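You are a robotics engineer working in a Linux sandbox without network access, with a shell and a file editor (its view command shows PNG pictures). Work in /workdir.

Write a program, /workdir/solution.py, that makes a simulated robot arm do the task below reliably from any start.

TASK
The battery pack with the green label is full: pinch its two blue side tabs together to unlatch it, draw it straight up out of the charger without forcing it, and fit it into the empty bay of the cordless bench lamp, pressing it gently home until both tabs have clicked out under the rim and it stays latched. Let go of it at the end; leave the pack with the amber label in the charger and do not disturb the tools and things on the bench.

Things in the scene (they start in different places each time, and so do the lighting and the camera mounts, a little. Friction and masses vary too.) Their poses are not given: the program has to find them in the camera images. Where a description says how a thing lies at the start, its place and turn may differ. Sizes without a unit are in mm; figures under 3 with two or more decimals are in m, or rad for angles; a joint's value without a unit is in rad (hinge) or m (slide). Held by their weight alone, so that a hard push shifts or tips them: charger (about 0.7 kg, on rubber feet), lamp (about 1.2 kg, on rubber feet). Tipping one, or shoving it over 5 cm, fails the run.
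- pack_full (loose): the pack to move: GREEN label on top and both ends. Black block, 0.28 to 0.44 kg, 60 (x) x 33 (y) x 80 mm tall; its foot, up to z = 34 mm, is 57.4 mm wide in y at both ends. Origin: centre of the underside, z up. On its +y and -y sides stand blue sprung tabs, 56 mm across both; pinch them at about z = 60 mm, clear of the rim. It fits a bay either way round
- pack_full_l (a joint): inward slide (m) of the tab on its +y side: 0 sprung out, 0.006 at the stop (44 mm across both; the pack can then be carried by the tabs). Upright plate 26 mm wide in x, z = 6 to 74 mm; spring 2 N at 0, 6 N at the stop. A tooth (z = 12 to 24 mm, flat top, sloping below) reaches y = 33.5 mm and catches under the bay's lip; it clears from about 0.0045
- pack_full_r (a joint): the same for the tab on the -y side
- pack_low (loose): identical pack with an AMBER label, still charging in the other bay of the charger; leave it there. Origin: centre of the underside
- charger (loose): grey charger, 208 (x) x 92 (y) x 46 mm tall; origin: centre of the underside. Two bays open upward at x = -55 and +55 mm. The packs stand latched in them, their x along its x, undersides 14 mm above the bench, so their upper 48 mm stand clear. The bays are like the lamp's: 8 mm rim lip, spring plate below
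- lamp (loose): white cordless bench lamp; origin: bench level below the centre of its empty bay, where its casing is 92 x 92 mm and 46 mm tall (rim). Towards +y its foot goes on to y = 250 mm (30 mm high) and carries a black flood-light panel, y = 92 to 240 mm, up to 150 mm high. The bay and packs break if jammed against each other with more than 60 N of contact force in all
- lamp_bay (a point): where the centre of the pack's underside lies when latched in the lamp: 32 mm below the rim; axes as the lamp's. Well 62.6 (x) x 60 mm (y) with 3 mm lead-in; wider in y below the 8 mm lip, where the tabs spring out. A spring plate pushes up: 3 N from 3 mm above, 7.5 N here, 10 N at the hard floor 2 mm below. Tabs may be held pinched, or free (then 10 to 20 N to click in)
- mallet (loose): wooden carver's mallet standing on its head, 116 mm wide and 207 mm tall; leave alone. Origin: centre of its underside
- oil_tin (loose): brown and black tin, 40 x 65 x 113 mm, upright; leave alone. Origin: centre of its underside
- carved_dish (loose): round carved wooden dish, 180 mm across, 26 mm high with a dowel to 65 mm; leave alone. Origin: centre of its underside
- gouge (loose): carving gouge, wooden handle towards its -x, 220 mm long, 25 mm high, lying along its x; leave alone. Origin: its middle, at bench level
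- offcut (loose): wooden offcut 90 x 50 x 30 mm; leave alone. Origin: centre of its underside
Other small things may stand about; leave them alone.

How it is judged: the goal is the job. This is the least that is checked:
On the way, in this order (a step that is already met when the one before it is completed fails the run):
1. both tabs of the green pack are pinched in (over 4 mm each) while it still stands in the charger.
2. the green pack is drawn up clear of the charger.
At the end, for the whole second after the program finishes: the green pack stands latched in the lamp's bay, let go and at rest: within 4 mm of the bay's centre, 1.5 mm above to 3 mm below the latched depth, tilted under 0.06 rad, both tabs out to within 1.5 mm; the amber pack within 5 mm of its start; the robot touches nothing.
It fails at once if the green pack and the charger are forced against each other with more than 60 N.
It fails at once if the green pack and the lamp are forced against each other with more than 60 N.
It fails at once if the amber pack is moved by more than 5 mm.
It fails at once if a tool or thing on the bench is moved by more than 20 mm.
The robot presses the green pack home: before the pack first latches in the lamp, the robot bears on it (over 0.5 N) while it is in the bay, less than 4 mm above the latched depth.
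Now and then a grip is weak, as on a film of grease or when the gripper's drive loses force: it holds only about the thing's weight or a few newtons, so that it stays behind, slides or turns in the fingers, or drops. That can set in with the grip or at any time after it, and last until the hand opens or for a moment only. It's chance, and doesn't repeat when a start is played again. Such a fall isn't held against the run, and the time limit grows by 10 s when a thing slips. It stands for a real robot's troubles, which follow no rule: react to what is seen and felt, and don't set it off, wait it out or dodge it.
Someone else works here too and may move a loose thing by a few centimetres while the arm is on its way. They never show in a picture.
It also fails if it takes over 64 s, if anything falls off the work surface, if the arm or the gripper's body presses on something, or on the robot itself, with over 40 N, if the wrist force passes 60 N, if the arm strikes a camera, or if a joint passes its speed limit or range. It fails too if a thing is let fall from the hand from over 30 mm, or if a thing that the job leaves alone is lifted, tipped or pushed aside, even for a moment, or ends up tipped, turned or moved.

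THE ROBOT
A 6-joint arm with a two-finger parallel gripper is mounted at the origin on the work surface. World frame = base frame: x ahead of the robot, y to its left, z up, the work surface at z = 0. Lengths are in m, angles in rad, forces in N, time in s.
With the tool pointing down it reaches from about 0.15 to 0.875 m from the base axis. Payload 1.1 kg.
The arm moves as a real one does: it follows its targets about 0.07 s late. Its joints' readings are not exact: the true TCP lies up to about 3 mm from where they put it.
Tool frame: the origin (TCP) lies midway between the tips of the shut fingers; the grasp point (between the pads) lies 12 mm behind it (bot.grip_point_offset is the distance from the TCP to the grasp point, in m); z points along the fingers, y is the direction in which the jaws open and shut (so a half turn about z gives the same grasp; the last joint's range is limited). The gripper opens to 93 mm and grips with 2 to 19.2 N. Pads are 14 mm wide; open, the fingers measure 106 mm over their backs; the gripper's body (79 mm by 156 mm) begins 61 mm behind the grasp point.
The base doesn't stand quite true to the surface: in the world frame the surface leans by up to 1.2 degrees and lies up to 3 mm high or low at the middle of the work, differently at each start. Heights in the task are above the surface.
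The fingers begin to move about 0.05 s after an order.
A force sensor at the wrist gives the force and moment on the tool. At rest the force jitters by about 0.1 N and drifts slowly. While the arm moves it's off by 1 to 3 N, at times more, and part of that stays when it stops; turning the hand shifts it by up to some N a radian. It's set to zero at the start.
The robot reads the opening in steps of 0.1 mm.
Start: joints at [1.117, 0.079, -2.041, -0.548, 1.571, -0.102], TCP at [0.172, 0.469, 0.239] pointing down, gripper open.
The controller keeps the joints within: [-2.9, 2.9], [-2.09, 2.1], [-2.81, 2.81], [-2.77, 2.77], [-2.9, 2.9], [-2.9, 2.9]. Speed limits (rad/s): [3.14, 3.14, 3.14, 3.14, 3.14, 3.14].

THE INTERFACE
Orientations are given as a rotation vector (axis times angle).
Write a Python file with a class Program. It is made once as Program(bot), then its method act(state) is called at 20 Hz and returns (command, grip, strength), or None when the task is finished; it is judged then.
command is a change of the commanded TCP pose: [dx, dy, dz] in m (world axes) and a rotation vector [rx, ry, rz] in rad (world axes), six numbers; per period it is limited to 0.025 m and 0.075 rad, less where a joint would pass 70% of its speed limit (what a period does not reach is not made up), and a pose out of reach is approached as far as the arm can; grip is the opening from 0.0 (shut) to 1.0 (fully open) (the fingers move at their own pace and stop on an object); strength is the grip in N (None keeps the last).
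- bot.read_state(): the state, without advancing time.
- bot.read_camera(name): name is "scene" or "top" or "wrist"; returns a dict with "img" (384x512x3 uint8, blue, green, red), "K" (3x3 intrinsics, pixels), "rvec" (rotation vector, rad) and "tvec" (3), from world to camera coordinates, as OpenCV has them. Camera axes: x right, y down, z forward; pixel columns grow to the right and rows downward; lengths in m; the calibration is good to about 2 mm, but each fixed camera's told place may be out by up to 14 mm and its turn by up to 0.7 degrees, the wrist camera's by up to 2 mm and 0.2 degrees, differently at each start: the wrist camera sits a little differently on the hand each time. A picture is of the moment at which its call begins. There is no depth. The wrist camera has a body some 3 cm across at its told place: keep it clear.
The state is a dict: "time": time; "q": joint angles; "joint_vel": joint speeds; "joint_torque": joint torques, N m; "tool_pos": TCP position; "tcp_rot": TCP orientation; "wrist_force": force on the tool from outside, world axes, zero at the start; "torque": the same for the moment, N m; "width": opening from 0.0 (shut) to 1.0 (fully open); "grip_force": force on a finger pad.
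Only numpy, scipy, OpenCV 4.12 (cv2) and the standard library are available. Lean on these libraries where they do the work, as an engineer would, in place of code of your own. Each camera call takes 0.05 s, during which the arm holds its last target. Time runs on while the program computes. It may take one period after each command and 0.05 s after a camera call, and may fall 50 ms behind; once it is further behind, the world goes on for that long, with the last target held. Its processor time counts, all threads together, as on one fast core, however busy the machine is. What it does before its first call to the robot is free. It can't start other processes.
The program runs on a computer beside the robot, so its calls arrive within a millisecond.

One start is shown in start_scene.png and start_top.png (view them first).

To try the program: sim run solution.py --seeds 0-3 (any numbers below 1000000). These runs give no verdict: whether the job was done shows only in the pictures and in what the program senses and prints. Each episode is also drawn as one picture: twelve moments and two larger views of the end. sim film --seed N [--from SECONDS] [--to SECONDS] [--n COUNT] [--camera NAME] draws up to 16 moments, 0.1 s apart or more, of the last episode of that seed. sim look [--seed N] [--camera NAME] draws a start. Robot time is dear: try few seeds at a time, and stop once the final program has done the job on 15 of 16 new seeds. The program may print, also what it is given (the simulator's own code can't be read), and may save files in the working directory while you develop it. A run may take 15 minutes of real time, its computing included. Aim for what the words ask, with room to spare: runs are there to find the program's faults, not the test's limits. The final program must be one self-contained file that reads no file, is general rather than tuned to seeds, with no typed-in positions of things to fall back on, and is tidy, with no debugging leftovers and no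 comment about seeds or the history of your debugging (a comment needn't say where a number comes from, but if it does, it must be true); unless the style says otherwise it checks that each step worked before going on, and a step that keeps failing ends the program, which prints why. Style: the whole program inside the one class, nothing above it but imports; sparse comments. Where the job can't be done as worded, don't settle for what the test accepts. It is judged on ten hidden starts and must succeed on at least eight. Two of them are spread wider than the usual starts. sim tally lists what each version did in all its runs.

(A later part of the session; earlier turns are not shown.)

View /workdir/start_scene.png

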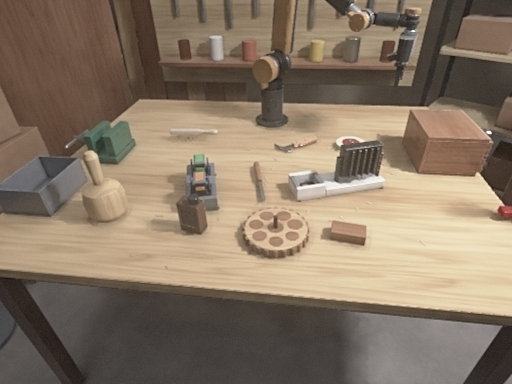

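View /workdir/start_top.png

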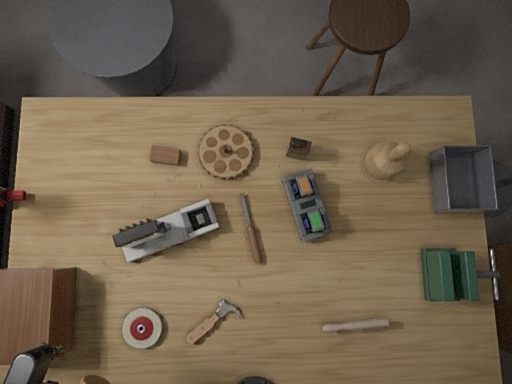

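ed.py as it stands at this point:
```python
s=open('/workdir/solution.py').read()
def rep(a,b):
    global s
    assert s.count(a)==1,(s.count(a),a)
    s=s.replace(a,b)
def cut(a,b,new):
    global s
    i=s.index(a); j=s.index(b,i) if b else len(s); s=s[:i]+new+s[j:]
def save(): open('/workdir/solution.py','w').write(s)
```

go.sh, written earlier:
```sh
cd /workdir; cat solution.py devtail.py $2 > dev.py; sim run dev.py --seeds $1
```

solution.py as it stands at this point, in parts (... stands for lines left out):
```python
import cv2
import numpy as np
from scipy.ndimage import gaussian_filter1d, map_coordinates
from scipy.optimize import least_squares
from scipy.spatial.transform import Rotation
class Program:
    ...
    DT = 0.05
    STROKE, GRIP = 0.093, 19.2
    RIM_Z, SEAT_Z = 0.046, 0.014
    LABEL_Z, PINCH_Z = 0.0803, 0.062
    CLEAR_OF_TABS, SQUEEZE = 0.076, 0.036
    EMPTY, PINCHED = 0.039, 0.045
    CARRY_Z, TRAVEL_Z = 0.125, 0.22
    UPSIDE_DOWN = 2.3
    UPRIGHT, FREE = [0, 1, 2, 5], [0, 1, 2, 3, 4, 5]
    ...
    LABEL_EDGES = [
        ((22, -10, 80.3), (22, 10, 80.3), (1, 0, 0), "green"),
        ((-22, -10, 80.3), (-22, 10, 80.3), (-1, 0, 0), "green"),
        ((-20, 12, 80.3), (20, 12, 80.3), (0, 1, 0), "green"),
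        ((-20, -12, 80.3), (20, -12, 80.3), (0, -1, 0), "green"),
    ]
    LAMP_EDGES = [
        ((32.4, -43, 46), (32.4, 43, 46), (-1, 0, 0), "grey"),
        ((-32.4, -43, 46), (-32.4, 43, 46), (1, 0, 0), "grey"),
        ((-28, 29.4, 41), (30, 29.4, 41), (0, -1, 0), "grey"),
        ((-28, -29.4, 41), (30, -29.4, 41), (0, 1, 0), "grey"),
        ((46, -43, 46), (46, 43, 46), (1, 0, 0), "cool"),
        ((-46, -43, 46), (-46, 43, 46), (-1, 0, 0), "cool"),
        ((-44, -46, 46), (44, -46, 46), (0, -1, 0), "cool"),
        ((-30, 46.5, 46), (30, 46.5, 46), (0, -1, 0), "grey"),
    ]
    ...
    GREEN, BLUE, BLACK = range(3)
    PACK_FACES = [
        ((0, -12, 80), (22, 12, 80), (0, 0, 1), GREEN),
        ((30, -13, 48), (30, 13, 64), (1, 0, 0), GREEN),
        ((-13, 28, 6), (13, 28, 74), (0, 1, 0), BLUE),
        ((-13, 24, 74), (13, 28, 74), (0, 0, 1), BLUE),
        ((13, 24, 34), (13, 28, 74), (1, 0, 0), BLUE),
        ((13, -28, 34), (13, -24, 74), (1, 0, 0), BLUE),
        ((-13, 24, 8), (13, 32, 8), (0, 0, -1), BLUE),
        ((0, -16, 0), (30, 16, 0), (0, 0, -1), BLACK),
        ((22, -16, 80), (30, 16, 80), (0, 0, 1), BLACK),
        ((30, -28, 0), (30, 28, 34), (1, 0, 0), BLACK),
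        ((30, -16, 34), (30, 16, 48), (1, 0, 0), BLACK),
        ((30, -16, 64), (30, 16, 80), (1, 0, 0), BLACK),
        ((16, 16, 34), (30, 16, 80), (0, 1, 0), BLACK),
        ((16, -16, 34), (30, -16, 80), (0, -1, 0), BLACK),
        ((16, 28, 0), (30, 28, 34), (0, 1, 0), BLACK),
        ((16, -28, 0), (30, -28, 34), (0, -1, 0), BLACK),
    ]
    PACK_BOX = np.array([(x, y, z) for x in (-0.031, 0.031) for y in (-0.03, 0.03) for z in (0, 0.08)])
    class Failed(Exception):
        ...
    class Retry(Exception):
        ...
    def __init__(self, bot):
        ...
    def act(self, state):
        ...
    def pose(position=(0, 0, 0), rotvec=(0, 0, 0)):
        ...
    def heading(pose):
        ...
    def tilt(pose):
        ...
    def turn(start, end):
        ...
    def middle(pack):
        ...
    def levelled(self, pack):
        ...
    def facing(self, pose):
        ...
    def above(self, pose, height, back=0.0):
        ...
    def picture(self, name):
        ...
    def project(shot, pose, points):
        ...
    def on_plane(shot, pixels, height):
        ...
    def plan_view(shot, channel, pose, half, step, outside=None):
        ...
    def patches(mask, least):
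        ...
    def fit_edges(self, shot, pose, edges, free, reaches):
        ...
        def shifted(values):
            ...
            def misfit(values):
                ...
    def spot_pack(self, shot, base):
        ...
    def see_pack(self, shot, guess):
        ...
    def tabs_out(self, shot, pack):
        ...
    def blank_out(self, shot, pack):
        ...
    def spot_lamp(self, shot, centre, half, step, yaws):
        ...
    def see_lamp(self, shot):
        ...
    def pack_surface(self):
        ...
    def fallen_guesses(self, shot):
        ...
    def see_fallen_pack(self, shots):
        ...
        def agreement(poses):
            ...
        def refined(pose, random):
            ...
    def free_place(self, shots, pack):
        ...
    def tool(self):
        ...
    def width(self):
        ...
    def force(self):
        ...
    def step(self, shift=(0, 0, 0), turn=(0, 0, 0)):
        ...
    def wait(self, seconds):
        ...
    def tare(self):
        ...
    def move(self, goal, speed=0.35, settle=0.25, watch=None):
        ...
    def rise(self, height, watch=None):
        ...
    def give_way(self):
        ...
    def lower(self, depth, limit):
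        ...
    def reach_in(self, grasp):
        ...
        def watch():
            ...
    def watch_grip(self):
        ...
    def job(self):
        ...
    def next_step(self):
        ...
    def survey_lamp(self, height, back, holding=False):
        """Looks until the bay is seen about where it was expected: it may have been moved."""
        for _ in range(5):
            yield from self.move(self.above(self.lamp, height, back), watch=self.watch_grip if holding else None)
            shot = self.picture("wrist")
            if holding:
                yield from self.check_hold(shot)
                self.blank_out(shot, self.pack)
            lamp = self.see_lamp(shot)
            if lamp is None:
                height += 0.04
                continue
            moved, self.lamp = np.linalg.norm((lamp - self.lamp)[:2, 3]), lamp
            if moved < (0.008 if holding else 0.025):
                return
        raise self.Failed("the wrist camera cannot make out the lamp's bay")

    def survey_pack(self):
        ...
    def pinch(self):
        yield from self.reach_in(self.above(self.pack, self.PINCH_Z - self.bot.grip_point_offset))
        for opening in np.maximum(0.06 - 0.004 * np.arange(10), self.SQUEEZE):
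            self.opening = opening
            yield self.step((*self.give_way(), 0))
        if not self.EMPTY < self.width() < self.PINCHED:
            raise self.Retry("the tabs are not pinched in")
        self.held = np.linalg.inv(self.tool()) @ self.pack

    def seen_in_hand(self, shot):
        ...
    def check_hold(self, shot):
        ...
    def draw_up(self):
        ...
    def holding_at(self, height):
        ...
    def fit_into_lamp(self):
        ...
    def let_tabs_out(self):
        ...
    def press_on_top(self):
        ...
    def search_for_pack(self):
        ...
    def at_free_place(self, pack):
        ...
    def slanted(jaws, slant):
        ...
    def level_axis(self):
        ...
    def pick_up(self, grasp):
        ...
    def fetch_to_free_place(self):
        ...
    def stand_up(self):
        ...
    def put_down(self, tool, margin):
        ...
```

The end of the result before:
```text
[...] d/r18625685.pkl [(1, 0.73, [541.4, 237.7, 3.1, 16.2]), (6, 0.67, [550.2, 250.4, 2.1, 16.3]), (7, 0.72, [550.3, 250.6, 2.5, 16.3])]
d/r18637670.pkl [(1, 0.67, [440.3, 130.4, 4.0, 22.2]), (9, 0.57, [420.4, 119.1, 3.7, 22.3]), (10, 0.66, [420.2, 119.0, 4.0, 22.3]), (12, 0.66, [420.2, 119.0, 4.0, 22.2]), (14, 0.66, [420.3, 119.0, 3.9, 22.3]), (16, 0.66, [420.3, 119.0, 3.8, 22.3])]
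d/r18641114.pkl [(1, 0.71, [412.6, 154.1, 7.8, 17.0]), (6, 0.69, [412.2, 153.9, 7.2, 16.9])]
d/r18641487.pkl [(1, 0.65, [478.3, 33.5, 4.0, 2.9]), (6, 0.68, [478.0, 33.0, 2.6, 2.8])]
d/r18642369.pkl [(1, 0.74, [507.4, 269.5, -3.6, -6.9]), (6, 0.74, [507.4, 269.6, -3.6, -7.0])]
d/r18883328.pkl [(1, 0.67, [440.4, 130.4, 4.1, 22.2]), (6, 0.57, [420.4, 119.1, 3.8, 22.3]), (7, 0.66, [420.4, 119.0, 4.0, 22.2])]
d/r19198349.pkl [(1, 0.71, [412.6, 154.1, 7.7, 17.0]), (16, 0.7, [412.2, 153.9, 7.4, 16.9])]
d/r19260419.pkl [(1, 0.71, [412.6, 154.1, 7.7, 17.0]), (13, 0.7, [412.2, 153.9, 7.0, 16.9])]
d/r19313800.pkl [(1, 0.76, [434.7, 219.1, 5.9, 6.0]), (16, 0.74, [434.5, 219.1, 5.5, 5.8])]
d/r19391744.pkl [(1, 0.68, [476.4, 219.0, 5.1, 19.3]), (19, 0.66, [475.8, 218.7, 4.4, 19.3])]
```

```bash
cd /workdir; python3 - <<'E'
from ed import *
rep("                height += 0.04\n","                height, back = height + 0.04, back + 0.01\n")
rep('''        for opening in np.maximum(0.06''','''        pack = self.see_pack(self.picture("wrist"), self.pack)
        if pack is None or np.linalg.norm((pack - self.pack) @ (0, 0, self.PINCH_Z, 1)) > 0.004:
            raise self.Retry("the pack is not midway between the fingers")
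        for opening in np.maximum(0.06''')
save()
E
cat solution.py; awk 'length>120' solution.py
```

```text
import cv2
import numpy as np
from scipy.ndimage import gaussian_filter1d, map_coordinates
from scipy.optimize import least_squares
from scipy.spatial.transform import Rotation


class Program:
    """Moves the green battery pack from the charger to the lamp. Poses are 4x4 matrices."""

    DT = 0.05
    STROKE, GRIP = 0.093, 19.2
    RIM_Z, SEAT_Z = 0.046, 0.014
    LABEL_Z, PINCH_Z = 0.0803, 0.062
    CLEAR_OF_TABS, SQUEEZE = 0.076, 0.036
    EMPTY, PINCHED = 0.039, 0.045
    CARRY_Z, TRAVEL_Z = 0.125, 0.22
    UPSIDE_DOWN = 2.3
    UPRIGHT, FREE = [0, 1, 2, 5], [0, 1, 2, 3, 4, 5]

    # Edges, mm: two ends, the direction in which a colour channel falls, and that channel.
    LABEL_EDGES = [
        ((22, -10, 80.3), (22, 10, 80.3), (1, 0, 0), "green"),
        ((-22, -10, 80.3), (-22, 10, 80.3), (-1, 0, 0), "green"),
        ((-20, 12, 80.3), (20, 12, 80.3), (0, 1, 0), "green"),
        ((-20, -12, 80.3), (20, -12, 80.3), (0, -1, 0), "green"),
    ]
    LAMP_EDGES = [
        ((32.4, -43, 46), (32.4, 43, 46), (-1, 0, 0), "grey"),
        ((-32.4, -43, 46), (-32.4, 43, 46), (1, 0, 0), "grey"),
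        ((-28, 29.4, 41), (30, 29.4, 41), (0, -1, 0), "grey"),
        ((-28, -29.4, 41), (30, -29.4, 41), (0, 1, 0), "grey"),
        ((46, -43, 46), (46, 43, 46), (1, 0, 0), "cool"),
        ((-46, -43, 46), (-46, 43, 46), (-1, 0, 0), "cool"),
        ((-44, -46, 46), (44, -46, 46), (0, -1, 0), "cool"),
        ((-30, 46.5, 46), (30, 46.5, 46), (0, -1, 0), "grey"),
    ]
    # Half of the pack's faces, mm (a half turn gives the rest): two corners, normal, colour.
    GREEN, BLUE, BLACK = range(3)
    PACK_FACES = [
        ((0, -12, 80), (22, 12, 80), (0, 0, 1), GREEN),
        ((30, -13, 48), (30, 13, 64), (1, 0, 0), GREEN),
        ((-13, 28, 6), (13, 28, 74), (0, 1, 0), BLUE),
        ((-13, 24, 74), (13, 28, 74), (0, 0, 1), BLUE),
        ((13, 24, 34), (13, 28, 74), (1, 0, 0), BLUE),
        ((13, -28, 34), (13, -24, 74), (1, 0, 0), BLUE),
        ((-13, 24, 8), (13, 32, 8), (0, 0, -1), BLUE),
        ((0, -16, 0), (30, 16, 0), (0, 0, -1), BLACK),
        ((22, -16, 80), (30, 16, 80), (0, 0, 1), BLACK),
        ((30, -28, 0), (30, 28, 34), (1, 0, 0), BLACK),
        ((30, -16, 34), (30, 16, 48), (1, 0, 0), BLACK),
        ((30, -16, 64), (30, 16, 80), (1, 0, 0), BLACK),
        ((16, 16, 34), (30, 16, 80), (0, 1, 0), BLACK),
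        ((16, -16, 34), (30, -16, 80), (0, -1, 0), BLACK),
        ((16, 28, 0), (30, 28, 34), (0, 1, 0), BLACK),
        ((16, -28, 0), (30, -28, 34), (0, -1, 0), BLACK),
    ]
    PACK_BOX = np.array([(x, y, z) for x in (-0.031, 0.031) for y in (-0.03, 0.03) for z in (0, 0.08)])

    class Failed(Exception):
        """Ends the program."""

    class Retry(Exception):
        """The hand lets go, and the pack is looked for afresh."""

    def __init__(self, bot):
        self.bot = bot
        self.state = bot.read_state()
        self.target = self.tool()
        self.opening = self.STROKE
        self.zero = np.zeros(3)
        self.lamp = self.pack = self.held = self.place = None
        self.dropped = False
        self.steps = self.job()

    def act(self, state):
        self.state = state
        try:
            return next(self.steps, None)
        except self.Failed as why:
            print("Stopped:", why)
            return None

    # ---- geometry ----

    @staticmethod
    def pose(position=(0, 0, 0), rotvec=(0, 0, 0)):
        matrix = np.eye(4)
        matrix[:3, :3] = Rotation.from_rotvec(np.ravel(rotvec).astype(float)).as_matrix()
        matrix[:3, 3] = np.ravel(position)
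        return matrix

    @staticmethod
    def heading(pose):
        return np.arctan2(pose[1, 0], pose[0, 0])

    @staticmethod
    def tilt(pose):
        return np.arccos(np.clip(pose[2, 2], -1, 1))

    @staticmethod
    def turn(start, end):
        return Rotation.from_matrix(end[:3, :3] @ start[:3, :3].T).as_rotvec()

    @staticmethod
    def middle(pack):
        return (pack @ (0, 0, 0.04, 1))[..., :3]

    def levelled(self, pack):
        pinch = (pack @ (0, 0, self.PINCH_Z, 1))[:3]
        return self.pose(pinch - (0, 0, self.PINCH_Z), (0, 0, self.heading(pack)))

    def facing(self, pose):
        """The pose or its half turn, whichever suits the last joint's range and the hand's present turn."""
        wanted = pose[:2, 3] / np.linalg.norm(pose[:2, 3]) + 0.5 * self.target[:2, 0]
        return pose if pose[:2, 0] @ wanted >= 0 else pose @ self.pose(rotvec=(0, 0, np.pi))

    def above(self, pose, height, back=0.0):
        """Tool pose pointing down a thing's z, with the jaws along its y."""
        return self.facing(pose) @ self.pose((-back, 0, height), (np.pi, 0, 0))

    # ---- vision ----

    def picture(self, name):
        self.state = self.bot.read_state()
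        camera = self.bot.read_camera(name)
        blue, green, red = cv2.split(camera["img"].astype(np.float32))
        view = self.pose(camera["tvec"], camera["rvec"])
        return {"P": camera["K"] @ view[:3], "eye": np.linalg.inv(view)[:3, 3], "tool": self.tool(),
                "grey": (blue + green + red) / 3, "cool": blue - red,
                "green": green - np.maximum(red, blue), "blue": blue - np.maximum(red, green)}

    @staticmethod
    def project(shot, pose, points):
        matrix = shot["P"] @ pose
        image = points @ matrix[:, :3].T + matrix[:, 3]
        return image[..., :2] / image[..., 2:]

    @staticmethod
    def on_plane(shot, pixels, height):
        homography = shot["P"] @ np.array([[1, 0, 0], [0, 1, 0], [0, 0, height], [0, 0, 1]])
        pixels = np.asarray(pixels, float).reshape(-1, 1, 2)
        return cv2.perspectiveTransform(pixels, np.linalg.inv(homography))[:, 0]

    @staticmethod
    def plan_view(shot, channel, pose, half, step, outside=None):
        """A channel resampled on the xy plane of a pose; columns run along x, rows along y."""
        grid = np.array([[step, 0, -half], [0, step, -half], [0, 0, 0], [0, 0, 1]])
        size = round(2 * half / step) + 1
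        return cv2.warpPerspective(shot[channel], shot["P"] @ pose @ grid, (size, size),
                                   flags=cv2.INTER_LINEAR | cv2.WARP_INVERSE_MAP,
                                   borderValue=float(shot[channel].mean() if outside is None else outside))

    @staticmethod
    def patches(mask, least):
        outlines, _ = cv2.findContours(mask.astype(np.uint8), cv2.RETR_EXTERNAL, cv2.CHAIN_APPROX_NONE)
        return [outline for outline in outlines if cv2.contourArea(outline) > least]

    def fit_edges(self, shot, pose, edges, free, reaches):
        """Refines the free ones of (x, y, z, rx, ry, rz), and tells what share of each edge then matches."""
        pieces, samples = 8, 41
        ends = np.array([edge[:2] for edge in edges], float) / 1000
        along = np.linspace(0, 1, pieces * 4)[None, :, None]
        points = (ends[:, :1] + along * (ends[:, 1:] - ends[:, :1])).reshape(-1, 4, 3)
        normals = np.repeat([edge[2] for edge in edges], pieces, 0)
        channels = np.repeat([edge[3] for edge in edges], pieces)
        rows, columns = shot["grey"].shape
        pivot = points.mean((0, 1))

        def shifted(values):
            change = np.zeros(6)
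            change[free] = values
            centre = pose[:3, :3] @ pivot + pose[:3, 3]
            return self.pose(centre + change[:3], change[3:]) @ self.pose(-centre) @ pose

        for reach in reaches:
            offsets = np.linspace(-reach, reach, samples)
            pixels = self.project(shot, pose, points[:, :, None] + offsets[:, None] * normals[:, None, None])
            middles = pixels[:, :, samples // 2]
            visible = ((middles > 2) & (middles < (columns - 3, rows - 3))).all((1, 2))
            if "hidden" in shot:
                visible &= ~map_coordinates(shot["hidden"], pixels.T[::-1], order=0).T.any((1, 2))
            profiles = np.zeros((len(points), samples))
            for channel in set(channels):
                chosen = channels == channel
                values = map_coordinates(shot[channel], pixels[chosen].T[::-1], order=1, mode="nearest")
                profiles[chosen] = values.T.mean(1)
            span = np.median(np.linalg.norm(pixels[:, 0, 0] - pixels[:, 0, -1], axis=1))
            fall = -gaussian_filter1d(profiles, 0.8 * samples / span, order=1, mode="nearest") * samples / span
            peak = fall[:, 1:-1].argmax(1) + 1
            before, top, after = (fall[np.arange(len(fall)), peak + k] for k in (-1, 0, 1))
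            between = np.clip(0.5 * (after - before) / np.maximum(2 * top - before - after, 1e-6), -1, 1)
            shift = offsets[peak] + between * (offsets[1] - offsets[0])
            good = visible & (top > 2.0)
            if good.sum() < 10:
                return pose, np.zeros(len(edges))
            found = self.project(shot, pose, points.mean(1) + shift[:, None] * normals)[good]

            def misfit(values):
                first, last = np.moveaxis(self.project(shot, shifted(values), points[good][:, [0, -1]]), 1, 0)
                line, off = last - first, found - first
                return (line[:, 0] * off[:, 1] - line[:, 1] * off[:, 0]) / np.linalg.norm(line, axis=1)

            result = least_squares(misfit, np.zeros(len(free)), loss="cauchy", f_scale=span / 16,
                                   x_scale="jac", max_nfev=20)
            pose = shifted(result.x)
        good[good] = np.abs(result.fun) < span / 4
        return pose, good.reshape(-1, pieces).mean(1)

    def spot_pack(self, shot, base):
        """Rough pose of a pack standing at a known height, from a green patch of its label's size."""
        best, best_error = None, 0.7
        for outline in self.patches(shot["green"] > np.maximum(0.2 * shot["grey"], 18), 15):
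            flat = self.on_plane(shot, outline, base + self.LABEL_Z) * 1000
            centre, size, angle = cv2.minAreaRect(flat.astype(np.float32))
            error = np.abs(np.log((np.sort(size) + 1) / (24, 44))).sum()
            if error < best_error:
                yaw = np.radians(angle + 90 * (size[1] > size[0]))
                best, best_error = self.pose((*np.divide(centre, 1000), base), (0, 0, yaw)), error
        return best

    def see_pack(self, shot, guess):
        """Pose of the pack from its top label, or None unless the whole label is seen."""
        for pack in (self.spot_pack(shot, guess[2, 3]), guess):
            if pack is None:
                continue
            pack, _ = self.fit_edges(shot, pack, self.LABEL_EDGES, self.UPRIGHT, (0.006, 0.004))
            pack, match = self.fit_edges(shot, pack, self.LABEL_EDGES, self.FREE, (0.003, 0.002, 0.002))
            label = self.plan_view(shot, "green", pack @ self.pose((0, 0, self.LABEL_Z)), 0.02, 0.001)[10:31]
            plausible = abs(pack[2, 3] - guess[2, 3]) < 0.05 and self.tilt(pack) < 0.9
            if plausible and match.min() > 0.6 and (label > 8).mean() > 0.95:
                return pack if pack[:3, 0] @ guess[:3, 0] > 0 else pack @ self.pose(rotvec=(0, 0, np.pi))
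        return None

    def tabs_out(self, shot, pack):
        blue = self.plan_view(shot, "blue", pack @ self.pose((0, 0, 0.074)), 0.035, 0.00025)[:, 100:180].mean(1)
        y = np.linspace(-0.035, 0.035, len(blue))
        return all(blue[side].max() > 8 and np.abs(y[side & (blue > blue[side].max() / 2)]).max() > 0.0261
                   for side in (y < 0, y > 0))

    def blank_out(self, shot, pack):
        hull = cv2.convexHull(self.project(shot, pack, self.PACK_BOX).astype(np.int32))
        shot["hidden"] = cv2.fillConvexPoly(np.zeros(shot["grey"].shape, np.uint8), hull, 1)
        for channel in ("grey", "cool"):
            shot[channel][shot["hidden"] > 0] = shot[channel].mean()

    def spot_lamp(self, shot, centre, half, step, yaws):
        """Rough pose of the lamp, by matching a drawing of its bay to the plan view in shade and in colour."""
        plane = self.pose(centre + (0, 0, self.RIM_Z))
        grey, cool = (self.plan_view(shot, channel, plane, half, step) for channel in ("grey", "cool"))
        radius = round(0.072 / step)
        v, u = np.mgrid[-radius:radius + 1, -radius:radius + 1] * step * 1000
        best, best_score = None, 0.15
        for yaw in yaws:
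            x, y = np.abs(u * np.cos(yaw) + v * np.sin(yaw)), v * np.cos(yaw) - u * np.sin(yaw)
            body = (x < 46) & (y > -46)
            shade = np.select([~body, y > 46, x > 32, np.abs(y) > 30], [0.9, 1.1, 1.3, 0.75], 0.25)
            scores = [cv2.matchTemplate(view, drawing.astype(np.float32), cv2.TM_CCOEFF_NORMED).clip(0)
                      for view, drawing in ((grey, shade), (cool, body))]
            _, score, _, corner = cv2.minMaxLoc(scores[0] * scores[1])
            if score > best_score:
                offset = (np.array(corner) + radius) * step - half
                best, best_score = self.pose(centre + (*offset, 0), (0, 0, yaw)), score
        return best

    def see_lamp(self, shot):
        yaws = self.heading(self.lamp) + np.radians(np.arange(-36, 37, 3))
        lamp = self.spot_lamp(shot, self.lamp[:3, 3], 0.17, 0.002, yaws)
        if lamp is None:
            return None
        lamp, match = self.fit_edges(shot, lamp, self.LAMP_EDGES, self.UPRIGHT, (0.006, 0.003, 0.002))
        return lamp if match.mean() > 0.5 and abs(lamp[2, 3]) < 0.025 else None

    def pack_surface(self):
        """Points about 4 mm apart on the pack, with their normals and colours."""
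        rows = []
        for first, last, normal, colour in self.PACK_FACES:
            counts = np.maximum(np.round(np.subtract(last, first) / 4), 1).astype(int)
            points = first + (np.array(list(np.ndindex(*counts))) + 0.5) / counts * np.subtract(last, first)
            for half_turn in ((1, 1, 1), (-1, -1, 1)):
                rows += [(*point * half_turn / 1000, *np.multiply(normal, half_turn), colour) for point in points]
        rows = np.array(rows, np.float32)
        return rows[:, :3], rows[:, 3:6], rows[:, 6].astype(int)

    def fallen_guesses(self, shot):
        """Poses in which a green or blue patch is the upper face of a standing or lying pack."""
        green, blue = self.patches(shot["green"] > 15, 80), self.patches(shot["blue"] > 8, 80)
        ways = [(green, (0, 0, 0), (0, 0, 0.08), 0.08), (green, (0, -np.pi / 2, 0), (0.03, 0, 0.056), 0.06),
                (blue, (np.pi / 2, 0, 0), (0, 0.028, 0.04), 0.057), (blue, (np.pi, 0, 0), (0, 0.028, 0.008), 0.072)]
        for outlines, rotvec, face, height in ways:
            rest = self.pose(rotvec=rotvec) @ self.pose(np.negative(face))
            for support in (0, 0.02, self.RIM_Z):
                level = self.lamp[2, 3] + support + height
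                yield [self.pose((*self.on_plane(shot, outline, level).mean(0), level), (0, 0, yaw)) @ rest
                       for outline in outlines for yaw in np.radians(np.arange(0, 360, 20))]

    def see_fallen_pack(self, shots):
        """Pose of the pack however it lies: the one whose colours agree best with the pictures, and how well."""
< truncated lines 299-392 >
... -np.diff(np.cos(np.linspace(0, np.pi, int(seconds / self.DT) + 2))) / 2
        for share in np.r_[shares, np.zeros(round(settle / self.DT))]:
            yield self.step(share * shift, share * turn)
            if watch:
                watch()

    def rise(self, height, watch=None):
        lift = self.lamp[2, 3] + height - self.target[2, 3]
        if lift > 0.003:
            yield from self.move(self.pose((0, 0, lift)) @ self.target, settle=0, watch=watch)

    def give_way(self):
        """Sideways step that relieves a sideways force."""
        side = self.force()[:2]
        return np.clip(4e-5 * (side - np.clip(side, -1.5, 1.5)), -3e-4, 3e-4)

    def lower(self, depth, limit):
        """Takes the held pack down until it meets a force, and tells how far short it stopped."""
        bottom = self.state["tool_pos"][2] - depth
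        while (left := self.state["tool_pos"][2] - bottom) > 0.0005 and self.force()[2] < limit:
            yield self.step((*self.give_way(), -0.0012 if left > 0.009 else -0.0005))
            self.watch_grip()
        return left

    def reach_in(self, grasp):
        """Brings the open fingers round the pack, or backs out if they touch something."""
        def watch():
            if np.linalg.norm(self.force()) > 8:
                raise self.Retry("the hand met something on its way to the pack")

        start = self.target.copy()
        yield from self.tare()
        try:
            yield from self.move(grasp, speed=0.07, watch=watch)
        except self.Retry:
            yield self.step(self.state["tool_pos"] - self.target[:3, 3])
            yield from self.move(start, settle=0)
            raise
        yield from self.tare()

    def watch_grip(self):
        if self.width() < self.EMPTY:
            self.pack, self.dropped = self.tool() @ self.held, True
            raise self.Retry("the pack slipped out of the fingers")

    # ---- the job ----

    def job(self):
        top = self.picture("top")
        self.pack = self.spot_pack(top, self.SEAT_Z)
        self.lamp = self.spot_lamp(top, np.array([0.5, 0, 0]), 0.65, 0.004, np.radians(np.arange(0, 360, 6)))
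        if self.pack is None or self.lamp is None:
            raise self.Failed("the top camera does not show both the green pack and the lamp")
        self.place = self.free_place([top], self.pose((self.pack + self.lamp)[:3, 3] / 2))
        yield from self.survey_lamp(self.TRAVEL_Z, 0.02)
        troubles = []
        for _ in range(12):
            try:
                if (yield from self.next_step()):
                    print("The green pack is latched in the lamp.")
                    return
            except self.Retry as why:
                troubles.append(str(why))
                if troubles.count(str(why)) == 3:
                    raise self.Failed(f"{why}, three times") from None
                print("Trying again:", why)
                self.opening = max(self.opening, self.CLEAR_OF_TABS)
                yield from self.wait(0.3)
        raise self.Failed("the pack is still not latched in the lamp after repeated tries")

    def next_step(self):
        """Looks at the pack and does what its pose calls for; true once it is seen latched in the lamp."""
        if self.dropped:
            yield from self.search_for_pack()
            if self.tilt(self.pack) > 0.7:
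                yield from self.stand_up() if self.at_free_place(self.pack) else self.fetch_to_free_place()
                return False
        shot = yield from self.survey_pack()
        x, y, z = (np.linalg.inv(self.lamp) @ self.pack)[:3, 3]
        if np.hypot(x, y) > 0.007 or z > self.RIM_Z - 0.008 or self.tilt(self.pack) > 0.06:
            yield from self.pinch()
            yield from self.draw_up()
            yield from self.fit_into_lamp()
        elif z > self.SEAT_Z + 0.004 or not self.tabs_out(shot, self.pack):
            yield from self.press_on_top()
        else:
            return True
        return False

    def survey_lamp(self, height, back, holding=False):
        """Looks until the bay is seen about where it was expected: it may have been moved."""
        for _ in range(5):
            yield from self.move(self.above(self.lamp, height, back), watch=self.watch_grip if holding else None)
            shot = self.picture("wrist")
            if holding:
                yield from self.check_hold(shot)
                self.blank_out(shot, self.pack)
            lamp = self.see_lamp(shot)
            if lamp is None:
                height, back = height + 0.04, back + 0.01
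                continue
            moved, self.lamp = np.linalg.norm((lamp - self.lamp)[:2, 3]), lamp
            if moved < (0.008 if holding else 0.025):
                return
        raise self.Failed("the wrist camera cannot make out the lamp's bay")

    def survey_pack(self):
        """Ends with the hand lined up just over the pack, and gives the last picture."""
        near = np.linalg.norm((self.target - self.pack)[:2, 3]) < 0.012
        for _ in range(6):
            if not near:
                yield from self.rise(self.TRAVEL_Z)
            yield from self.move(self.above(self.pack, 0.1 if near else 0.21))
            shot = self.picture("wrist")
            pack = self.see_pack(shot, self.pack)
            if pack is None:
                if not near:
                    break
                near = False
                continue
            pack = self.facing(self.levelled(pack) if self.tilt(pack) < 0.06 else pack)
            goal, self.pack = self.above(pack, 0.1), pack
            if np.linalg.norm((goal - self.target)[:3, 3]) < 0.005 and np.linalg.norm(self.turn(self.target, goal)) < 0.08:
                return shot
            near, self.opening = True, self.CLEAR_OF_TABS
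        self.dropped = True
        raise self.Retry("the pack's top label is not where it was expected")

    def pinch(self):
        yield from self.reach_in(self.above(self.pack, self.PINCH_Z - self.bot.grip_point_offset))
        pack = self.see_pack(self.picture("wrist"), self.pack)
        if pack is None or np.linalg.norm((pack - self.pack) @ (0, 0, self.PINCH_Z, 1)) > 0.004:
            raise self.Retry("the pack is not midway between the fingers")
        for opening in np.maximum(0.06 - 0.004 * np.arange(10), self.SQUEEZE):
            self.opening = opening
            yield self.step((*self.give_way(), 0))
        if not self.EMPTY < self.width() < self.PINCHED:
            raise self.Retry("the tabs are not pinched in")
        self.held = np.linalg.inv(self.tool()) @ self.pack

    def seen_in_hand(self, shot):
        """Measures how the pack sits in the fingers."""
        pack = self.see_pack(shot, shot["tool"] @ self.held)
        if pack is not None:
            self.pack, self.held = pack, np.linalg.inv(shot["tool"]) @ pack
        return pack is not None

    def check_hold(self, shot):
        if not self.seen_in_hand(shot):
            yield from self.put_down(self.above(self.lamp, 0), 0.04)
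            raise self.Retry("the pack has shifted too far in the fingers")

    def draw_up(self):
        start, seated, grasp = self.target[2, 3], self.pack.copy(), self.held[2, 3]
        trouble = None
        for height in (0.015, 0.04):
            while self.target[2, 3] < start + height and not trouble:
                yield self.step((*self.give_way(), 0.0015 if self.target[2, 3] < start + 0.006 else 0.003))
                if self.force()[2] < -9:
                    trouble = "the pack does not come free"
                elif not self.EMPTY < self.width() < self.PINCHED:
                    trouble = "the tabs did not stay pinched"
            yield from self.wait(0.1)
            if not self.seen_in_hand(self.picture("wrist")) or self.held[2, 3] > grasp + 0.005:
                trouble = trouble or "the pack slides in the fingers"
            if trouble:
                if self.width() > self.EMPTY:
                    yield from self.lower((self.tool() @ self.held - seated)[2, 3], 6)
                self.pack = seated
                raise self.Retry(trouble)

    def holding_at(self, height):
        """Tool pose that puts the held pack at a height over the lamp's bay."""
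        return self.facing(self.lamp) @ self.pose((0, 0, height)) @ np.linalg.inv(self.held)

    def fit_into_lamp(self):
        for _ in range(4):
            height = self.CARRY_Z + self.held[2, 3]
            yield from self.rise(height, self.watch_grip)
            yield from self.survey_lamp(height, 0.065, holding=True)
            yield from self.move(self.holding_at(self.RIM_Z + 0.02), settle=0.15, watch=self.watch_grip)
            yield from self.check_hold(self.picture("wrist"))
            yield from self.move(self.holding_at(self.RIM_Z + 0.005), settle=0.15, watch=self.watch_grip)
            yield from self.tare()
            short = yield from self.lower(self.RIM_Z - self.SEAT_Z + 0.01, 13)
            if short < 0.028:
                yield from self.let_tabs_out()
                return
        raise self.Failed("the pack does not go into the lamp's bay")

    def let_tabs_out(self):
        """Eases the fingers open, so that they still hold the pack down as the teeth pass under the lip."""
        for opening in np.arange(0.044, 0.06, 0.0015):
            self.opening = opening
            yield self.step()
        self.opening = self.CLEAR_OF_TABS
        yield from self.wait(0.3)
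        self.pack = self.lamp @ self.pose((0, 0, self.SEAT_Z))

    def press_on_top(self):
        self.opening = 0.0
        yield from self.wait(0.4)
        yield from self.move(self.above(self.pack, self.LABEL_Z + 0.005))
        yield from self.tare()
        floor = self.lamp[2, 3] + self.SEAT_Z + self.LABEL_Z - 0.002
        while (left := self.state["tool_pos"][2] - floor) > -0.004 and self.force()[2] < (27 if left > 0.001 else 14):
            yield self.step((0, 0, -0.0005))
        self.pack[2, 3] = self.state["tool_pos"][2] - self.LABEL_Z + 0.002
        yield from self.move(self.above(self.pack, 0.1), settle=0)
        self.opening = self.CLEAR_OF_TABS

    # ---- after a fall ----

    def search_for_pack(self):
        self.opening = self.STROKE
        yield from self.rise(0.24)
        centre = self.middle(self.pack)[:2]
        for _ in range(3):
            site, shots = self.pose((*centre, self.lamp[2, 3]), (0, 0, np.arctan2(*centre[::-1]))), []
            for offset in ((-0.03, 0.11, 0.24), (0.06, 0, 0.24), (-0.03, -0.11, 0.24)):
                yield from self.move(site @ self.pose(offset, (np.pi, 0, 0)))
                shots.append(self.picture("wrist"))
            pack, score = self.see_fallen_pack(shots)
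            if pack is None:
                break
            found = self.middle(pack)[:2]
            if score > 25 and np.linalg.norm(found - centre) < 0.08:
                if not self.at_free_place(pack):
                    self.place = self.free_place(shots, pack)
                self.pack, self.dropped = pack, False
                return
            centre = found
        raise self.Failed("the green pack cannot be found")

    def at_free_place(self, pack):
        return np.linalg.norm(self.middle(pack)[:2] - self.place) < 0.03

    @staticmethod
    def slanted(jaws, slant):
        """Tool orientation with the jaws along an axis, turned about that axis from pointing down."""
        down = np.cross(jaws, np.cross(jaws, (0, 0, 1)))
        along = Rotation.from_rotvec(slant * jaws).apply(down / np.linalg.norm(down))
        return np.c_[np.cross(jaws, along), jaws, along]

    def level_axis(self):
        """Which of a lying pack's x and y the jaws should follow."""
        return int(self.tilt(self.pack) < self.UPSIDE_DOWN and abs(self.pack[2, 1]) < abs(self.pack[2, 0]))

    def pick_up(self, grasp):
        ready = grasp @ self.pose((0, 0, -0.04))
        self.opening, self.dropped = 0.084, True
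        yield from self.move(self.pose((0, 0, self.TRAVEL_Z - ready[2, 3])) @ ready, settle=0)
        yield from self.move(ready, speed=0.2)
        yield from self.reach_in(grasp)
        self.opening = self.SQUEEZE
        yield from self.wait(0.5)
        self.held = np.linalg.inv(self.tool()) @ self.pack
        self.watch_grip()

    def fetch_to_free_place(self):
        """Takes a lying pack by the top of its foot, which stays above the rims of charger and lamp."""
        axis = self.level_axis()
        tip = np.array([0, 0, 0.02, 1])
        if self.tilt(self.pack) < self.UPSIDE_DOWN:
            tip[1 - axis] = np.copysign(0.02, self.pack[2, 1 - axis])
        grasp = self.pose((self.pack @ tip)[:3])
        grasp[:3, :3] = self.slanted(self.pack[:3, axis], 0)
        grasp = self.facing(grasp)
        yield from self.pick_up(grasp)
        yield from self.put_down(grasp, 0.025)

    def stand_up(self):
        """Takes a lying pack with the hand slanted one way and sets it down with the hand slanted the other."""
        slant, pack, axis = 0.65, self.pack, self.level_axis()
        jaws = pack[:3, axis] if np.cross(pack[:3, axis], (0, 0, 1)) @ pack[:3, 2] > 0 else -pack[:3, axis]
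        level_jaws = jaws * (1, 1, 0) / np.linalg.norm(jaws[:2])
        grasp = pack @ self.pose((0, 0, (0.04, 0.054)[axis]))
        grasp[:3, :3] = self.slanted(jaws, slant)
        righting = np.eye(4)
        righting[:3, :3] = self.slanted(level_jaws, max(slant - self.tilt(pack), -slant)) @ grasp[:3, :3].T
        grasp = self.facing(grasp) @ self.pose((0, 0, self.bot.grip_point_offset))
        yield from self.pick_up(grasp)
        yield from self.put_down(righting @ grasp, 0.015)
        if self.tilt(pack) < self.UPSIDE_DOWN:
            self.pack = self.pose((*self.pack[:2, 3], self.lamp[2, 3]), (0, 0, self.heading(self.pack)))
            self.dropped = False

    def put_down(self, tool, margin):
        """Sets the held pack on bare bench, with the hand slanted as in the given pose, and lets go."""
        goal = self.pose(rotvec=(0, 0, np.arctan2(*self.place[::-1]) - self.heading(tool))) @ tool
        corners = np.c_[self.PACK_BOX, np.ones(8)] @ (goal @ self.held).T
        goal[:3, 3] += (*self.place - corners[:, :2].mean(0), self.lamp[2, 3] + margin - corners[:, 2].min())
        yield from self.rise(self.CARRY_Z + 0.05, self.watch_grip)
        yield from self.move(self.pose((0, 0, self.CARRY_Z - margin)) @ goal, settle=0, watch=self.watch_grip)
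        yield from self.move(goal, speed=0.2, watch=self.watch_grip)
        yield from self.tare()
        yield from self.lower(margin + 0.02, 6)
        self.opening = 0.084
        self.pack, self.dropped = self.tool() @ self.held, True
        yield from self.wait(0.5)
        yield from self.move(self.target @ self.pose((0, 0, -0.06)), speed=0.2, settle=0)
            if np.linalg.norm((goal - self.target)[:3, 3]) < 0.005 and np.linalg.norm(self.turn(self.target, goal)) < 0.08:
```

```bash
cd /workdir; python3 - <<'E'
from ed import *
rep('''        self.held = np.linalg.inv(self.tool()) @ self.pack

    def seen_in_hand''','''        self.held = np.linalg.inv(self.tool()) @ self.pack
        if not self.seen_in_hand(self.picture("wrist")):
            raise self.Retry("the pack does not sit right in the fingers")

    def seen_in_hand''')
rep("> grasp + 0.005:","> grasp + 0.002:")
rep('''            if np.linalg.norm((goal - self.target)[:3, 3]) < 0.005 and np.linalg.norm(self.turn(self.target, goal)) < 0.08:
''','''            shift, turn = (goal - self.target)[:3, 3], self.turn(self.target, goal)
            if np.linalg.norm(shift) < 0.005 and np.linalg.norm(turn) < 0.08:
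''')
save()
E
sim run solution.py --seeds 200-207
```

```text
seed 200: ran (17.55 s, 0.15 s of it while the program computed)
  peaks (forces smoothed over 0.04 s; joint_speed as a share of its limit): {'wrist_N': 10.42, 'joint_speed': 0.27}
  printed:
    The green pack is latched in the lamp.
seed 201: ran (17.35 s, 0.15 s of it while the program computed)
  peaks (forces smoothed over 0.04 s; joint_speed as a share of its limit): {'wrist_N': 11.03, 'joint_speed': 0.27}
  printed:
    The green pack is latched in the lamp.
seed 202: ran (18.05 s, 0.15 s of it while the program computed)
  peaks (forces smoothed over 0.04 s; joint_speed as a share of its limit): {'wrist_N': 11.07, 'joint_speed': 0.29}
  printed:
    The green pack is latched in the lamp.
seed 203: ran (18.84 s, 0.14 s of it while the program computed)
  peaks (forces smoothed over 0.04 s; joint_speed as a share of its limit): {'wrist_N': 11.88, 'joint_speed': 0.24}; upsets: ['lamp was moved 23 mm at 11.3 s']
  printed:
    The green pack is latched in the lamp.
seed 204: ran (18.13 s, 0.13 s of it while the program computed)
  peaks (forces smoothed over 0.04 s; joint_speed as a share of its limit): {'wrist_N': 11.61, 'joint_speed': 0.26}
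  printed:
    The green pack is latched in the lamp.
seed 205: ran (18.39 s, 0.14 s of it while the program computed)
  peaks (forces smoothed over 0.04 s; joint_speed as a share of its limit): {'wrist_N': 10.18, 'joint_speed': 0.21}; upsets: ['lamp was moved 21 mm at 1.8 s']
  printed:
    The green pack is latched in the lamp.
seed 206: ran (18.84 s, 0.14 s of it while the program computed)
  peaks (forces smoothed over 0.04 s; joint_speed as a share of its limit): {'wrist_N': 14.36, 'joint_speed': 0.25}; upsets: ['lamp was moved 22 mm at 11.5 s']
  printed:
    The green pack is latched in the lamp.
seed 207: ran (19.09 s, 0.14 s of it while the program computed)
  peaks (forces smoothed over 0.04 s; joint_speed as a share of its limit): {'wrist_N': 10.04, 'joint_speed': 0.25}; upsets: ['lamp was moved 16 mm at 1.8 s']
  printed:
    The green pack is latched in the lamp.
seed 200 drawn, picture: /workdir/pics/film_30_200.png
seed 201 drawn, picture: /workdir/pics/film_30_201.png
seed 202 drawn, picture: /workdir/pics/film_30_202.png
seed 203 drawn, picture: /workdir/pics/film_30_203.png
seed 204 drawn, picture: /workdir/pics/film_30_204.png
seed 205 drawn, picture: /workdir/pics/film_30_205.png
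seed 206 drawn, picture: /workdir/pics/film_30_206.png
seed 207 drawn, picture: /workdir/pics/film_30_207.png
8 run
```

```bash
cd /workdir; sim run solution.py --seeds 208-215 | grep -v drawn; python3 -c "
import cv2,numpy as np,glob
im=[]
for s in range(200,216):
    a=cv2.imread(glob.glob(f'pics/film_*_{s}.png')[0]); im.append(cv2.putText(a[790:1070,170:430].copy(),str(s),(3,18),0,.6,(0,0,255),2))
cv2.imwrite('m.png',cv2.resize(np.vstack([np.hstack(im[i:i+6]+[im[0]*0]*(6-len(im[i:i+6]))) for i in (0,6,12)]),None,fx=1.2,fy=1.2))
im=[]
for s in range(200,216):
    a=cv2.imread(glob.glob(f'pics/film_*_{s}.png')[0]); im.append(np.hstack([a[60:180,20:280],a[510:630,920:1180]]))
cv2.imwrite('m2.png',np.vstack([np.hstack(im[i:i+3]+[im[0]*0]*(3-len(im[i:i+3]))) for i in range(0,16,3)]))
"
```

View /workdir/m.png

View /workdir/m2.png

```text
seed 208: ran (17.74 s, 0.14 s of it while the program computed)
  peaks (forces smoothed over 0.04 s; joint_speed as a share of its limit): {'wrist_N': 11.67, 'joint_speed': 0.22}
  printed:
    The green pack is latched in the lamp.
seed 209: ran (18.24 s, 0.14 s of it while the program computed)
  peaks (forces smoothed over 0.04 s; joint_speed as a share of its limit): {'wrist_N': 10.19, 'joint_speed': 0.21}
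  printed:
    The green pack is latched in the lamp.
seed 210: ran (18.89 s, 0.14 s of it while the program computed)
  peaks (forces smoothed over 0.04 s; joint_speed as a share of its limit): {'wrist_N': 11.3, 'joint_speed': 0.2}; upsets: ['lamp was moved 23 mm at 11.0 s']
  printed:
    The green pack is latched in the lamp.
seed 211: ran (18.65 s, 0.15 s of it while the program computed)
  peaks (forces smoothed over 0.04 s; joint_speed as a share of its limit): {'wrist_N': 11.31, 'joint_speed': 0.25}; upsets: ['lamp was moved 22 mm at 10.8 s']
  printed:
    The green pack is latched in the lamp.
seed 212: ran (18.19 s, 0.14 s of it while the program computed)
  peaks (forces smoothed over 0.04 s; joint_speed as a share of its limit): {'wrist_N': 11.99, 'joint_speed': 0.3}
  printed:
    The green pack is latched in the lamp.
seed 213: ran (17.59 s, 0.14 s of it while the program computed)
  peaks (forces smoothed over 0.04 s; joint_speed as a share of its limit): {'wrist_N': 10.05, 'joint_speed': 0.27}
  printed:
    The green pack is latched in the lamp.
seed 214: ran (18.38 s, 0.13 s of it while the program computed)
  peaks (forces smoothed over 0.04 s; joint_speed as a share of its limit): {'wrist_N': 12.19, 'joint_speed': 0.33}; upsets: ['lamp was moved 24 mm at 1.4 s']
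  printed:
    The green pack is latched in the lamp.
seed 215: ran (18.25 s, 0.15 s of it while the program computed)
  peaks (forces smoothed over 0.04 s; joint_speed as a share of its limit): {'wrist_N': 11.22, 'joint_speed': 0.26}; upsets: ['lamp was moved 25 mm at 1.7 s']
  printed:
    The green pack is latched in the lamp.
8 run
```

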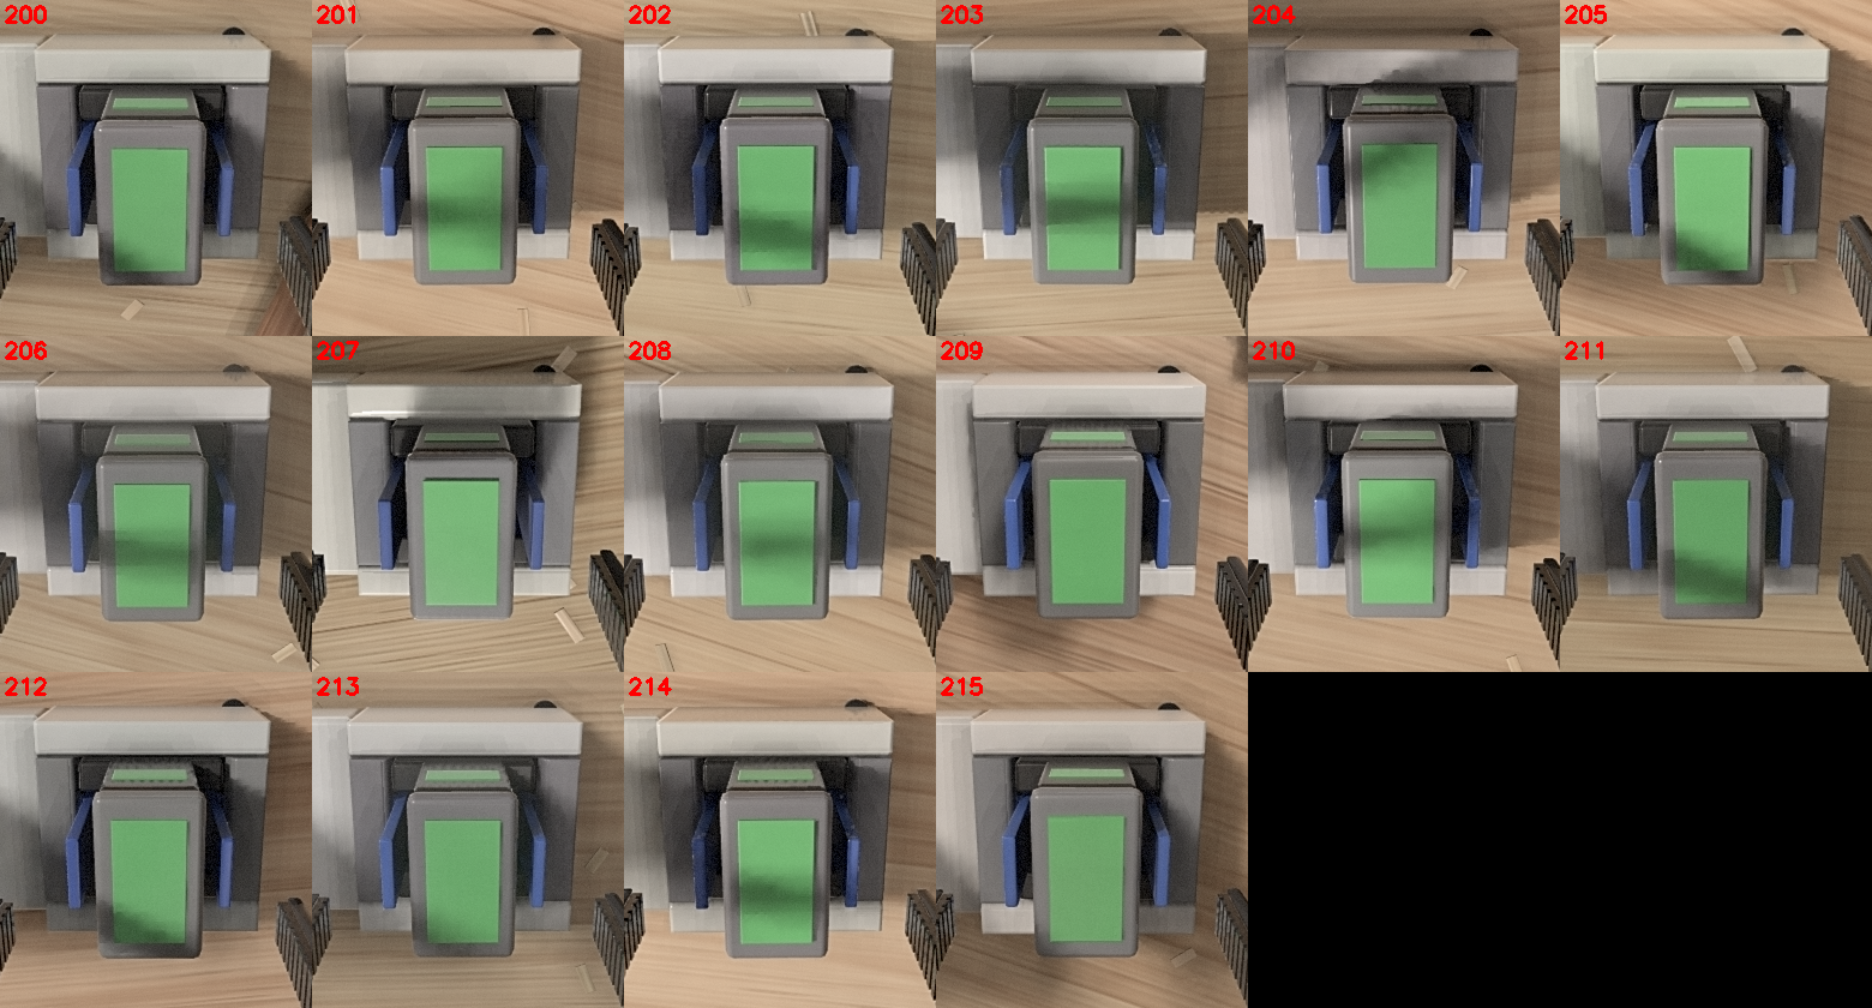

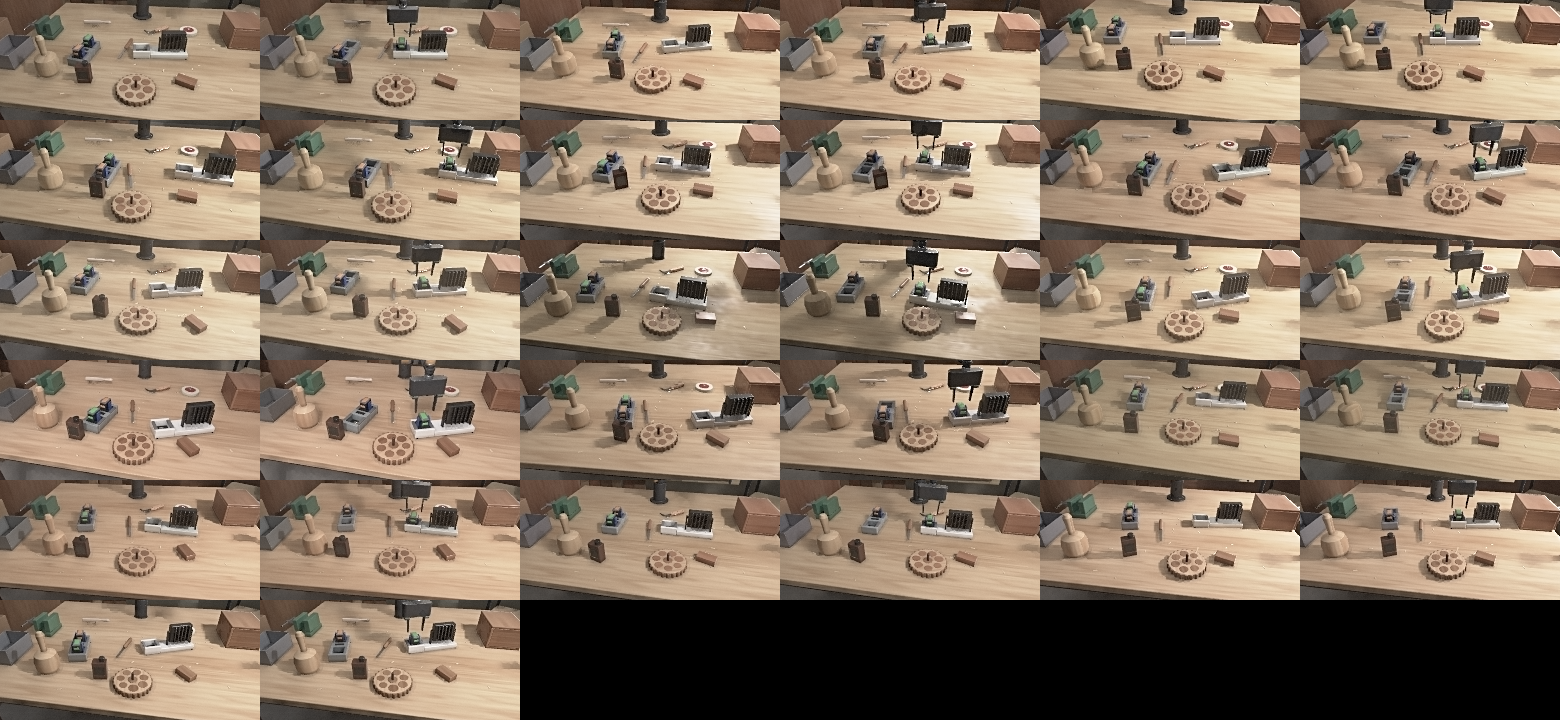

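```bash
cd /workdir; sim tally; mkdir -p dev && mv t[0-9]*.py u.py off.py show.py ed.py probe.py dev.py devtail.py drop.py tip.py tip2.py go.sh fr.txt m.png m2.png d looks dev/; rm -rf __pycache__; ls; grep -n "print\|open(\|seed" solution.py; wc -l solution.py
```

```text
versions 1-2: 2 runs
version 3, dev.py: 1 runs, on seeds 0; peak wrist force 12 N, highest fall 0 mm, largest shift of a thing to be left alone 0 mm
version 4, dev.py: 4 runs, on seeds 1-4; peak wrist force 13 N, highest fall 0 mm, largest shift of a thing to be left alone 1 mm
version 5, dev.py: 1 runs, on seeds 5; peak wrist force 5 N, highest fall 62 mm, largest shift of a thing to be left alone 121 mm
version 6, dev.py: 7 runs, on seeds 6-12; peak wrist force 18 N, highest fall 0 mm, largest shift of a thing to be left alone 0 mm
version 7, dev.py: 1 runs, on seeds 9; peak wrist force 11 N, highest fall 0 mm, largest shift of a thing to be left alone 0 mm
version 8, dev.py: 1 runs, on seeds 5; peak wrist force 33 N, highest fall 72 mm, largest shift of a thing to be left alone 113 mm
version 9, dev.py: 1 runs, on seeds 5; peak wrist force 25 N, highest fall 62 mm, largest shift of a thing to be left alone 140 mm
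version 10, dev.py: 1 runs, on seeds 10; peak wrist force 13 N, highest fall 104 mm, largest shift of a thing to be left alone 0 mm
version 11, dev.py: 1 runs, on seeds 10; peak wrist force 12 N, highest fall 1 mm, largest shift of a thing to be left alone 0 mm
version 12, dev.py: 1 runs, on seeds 7; peak wrist force 17 N, highest fall 8 mm, largest shift of a thing to be left alone 0 mm
version 13, dev.py: 1 runs, on seeds 5; peak wrist force 12 N, highest fall 71 mm, largest shift of a thing to be left alone 148 mm
version 14, solution.py as it stands: 16 runs, on seeds 200-215; peak wrist force 14 N, highest fall 0 mm, largest shift of a thing to be left alone 1 mm
dev
pics
solution.py
start_scene.png
start_top.png
81:            print("Stopped:", why)
451:                    print("The green pack is latched in the lamp.")
457:                print("Trying again:", why)
695 solution.py
```

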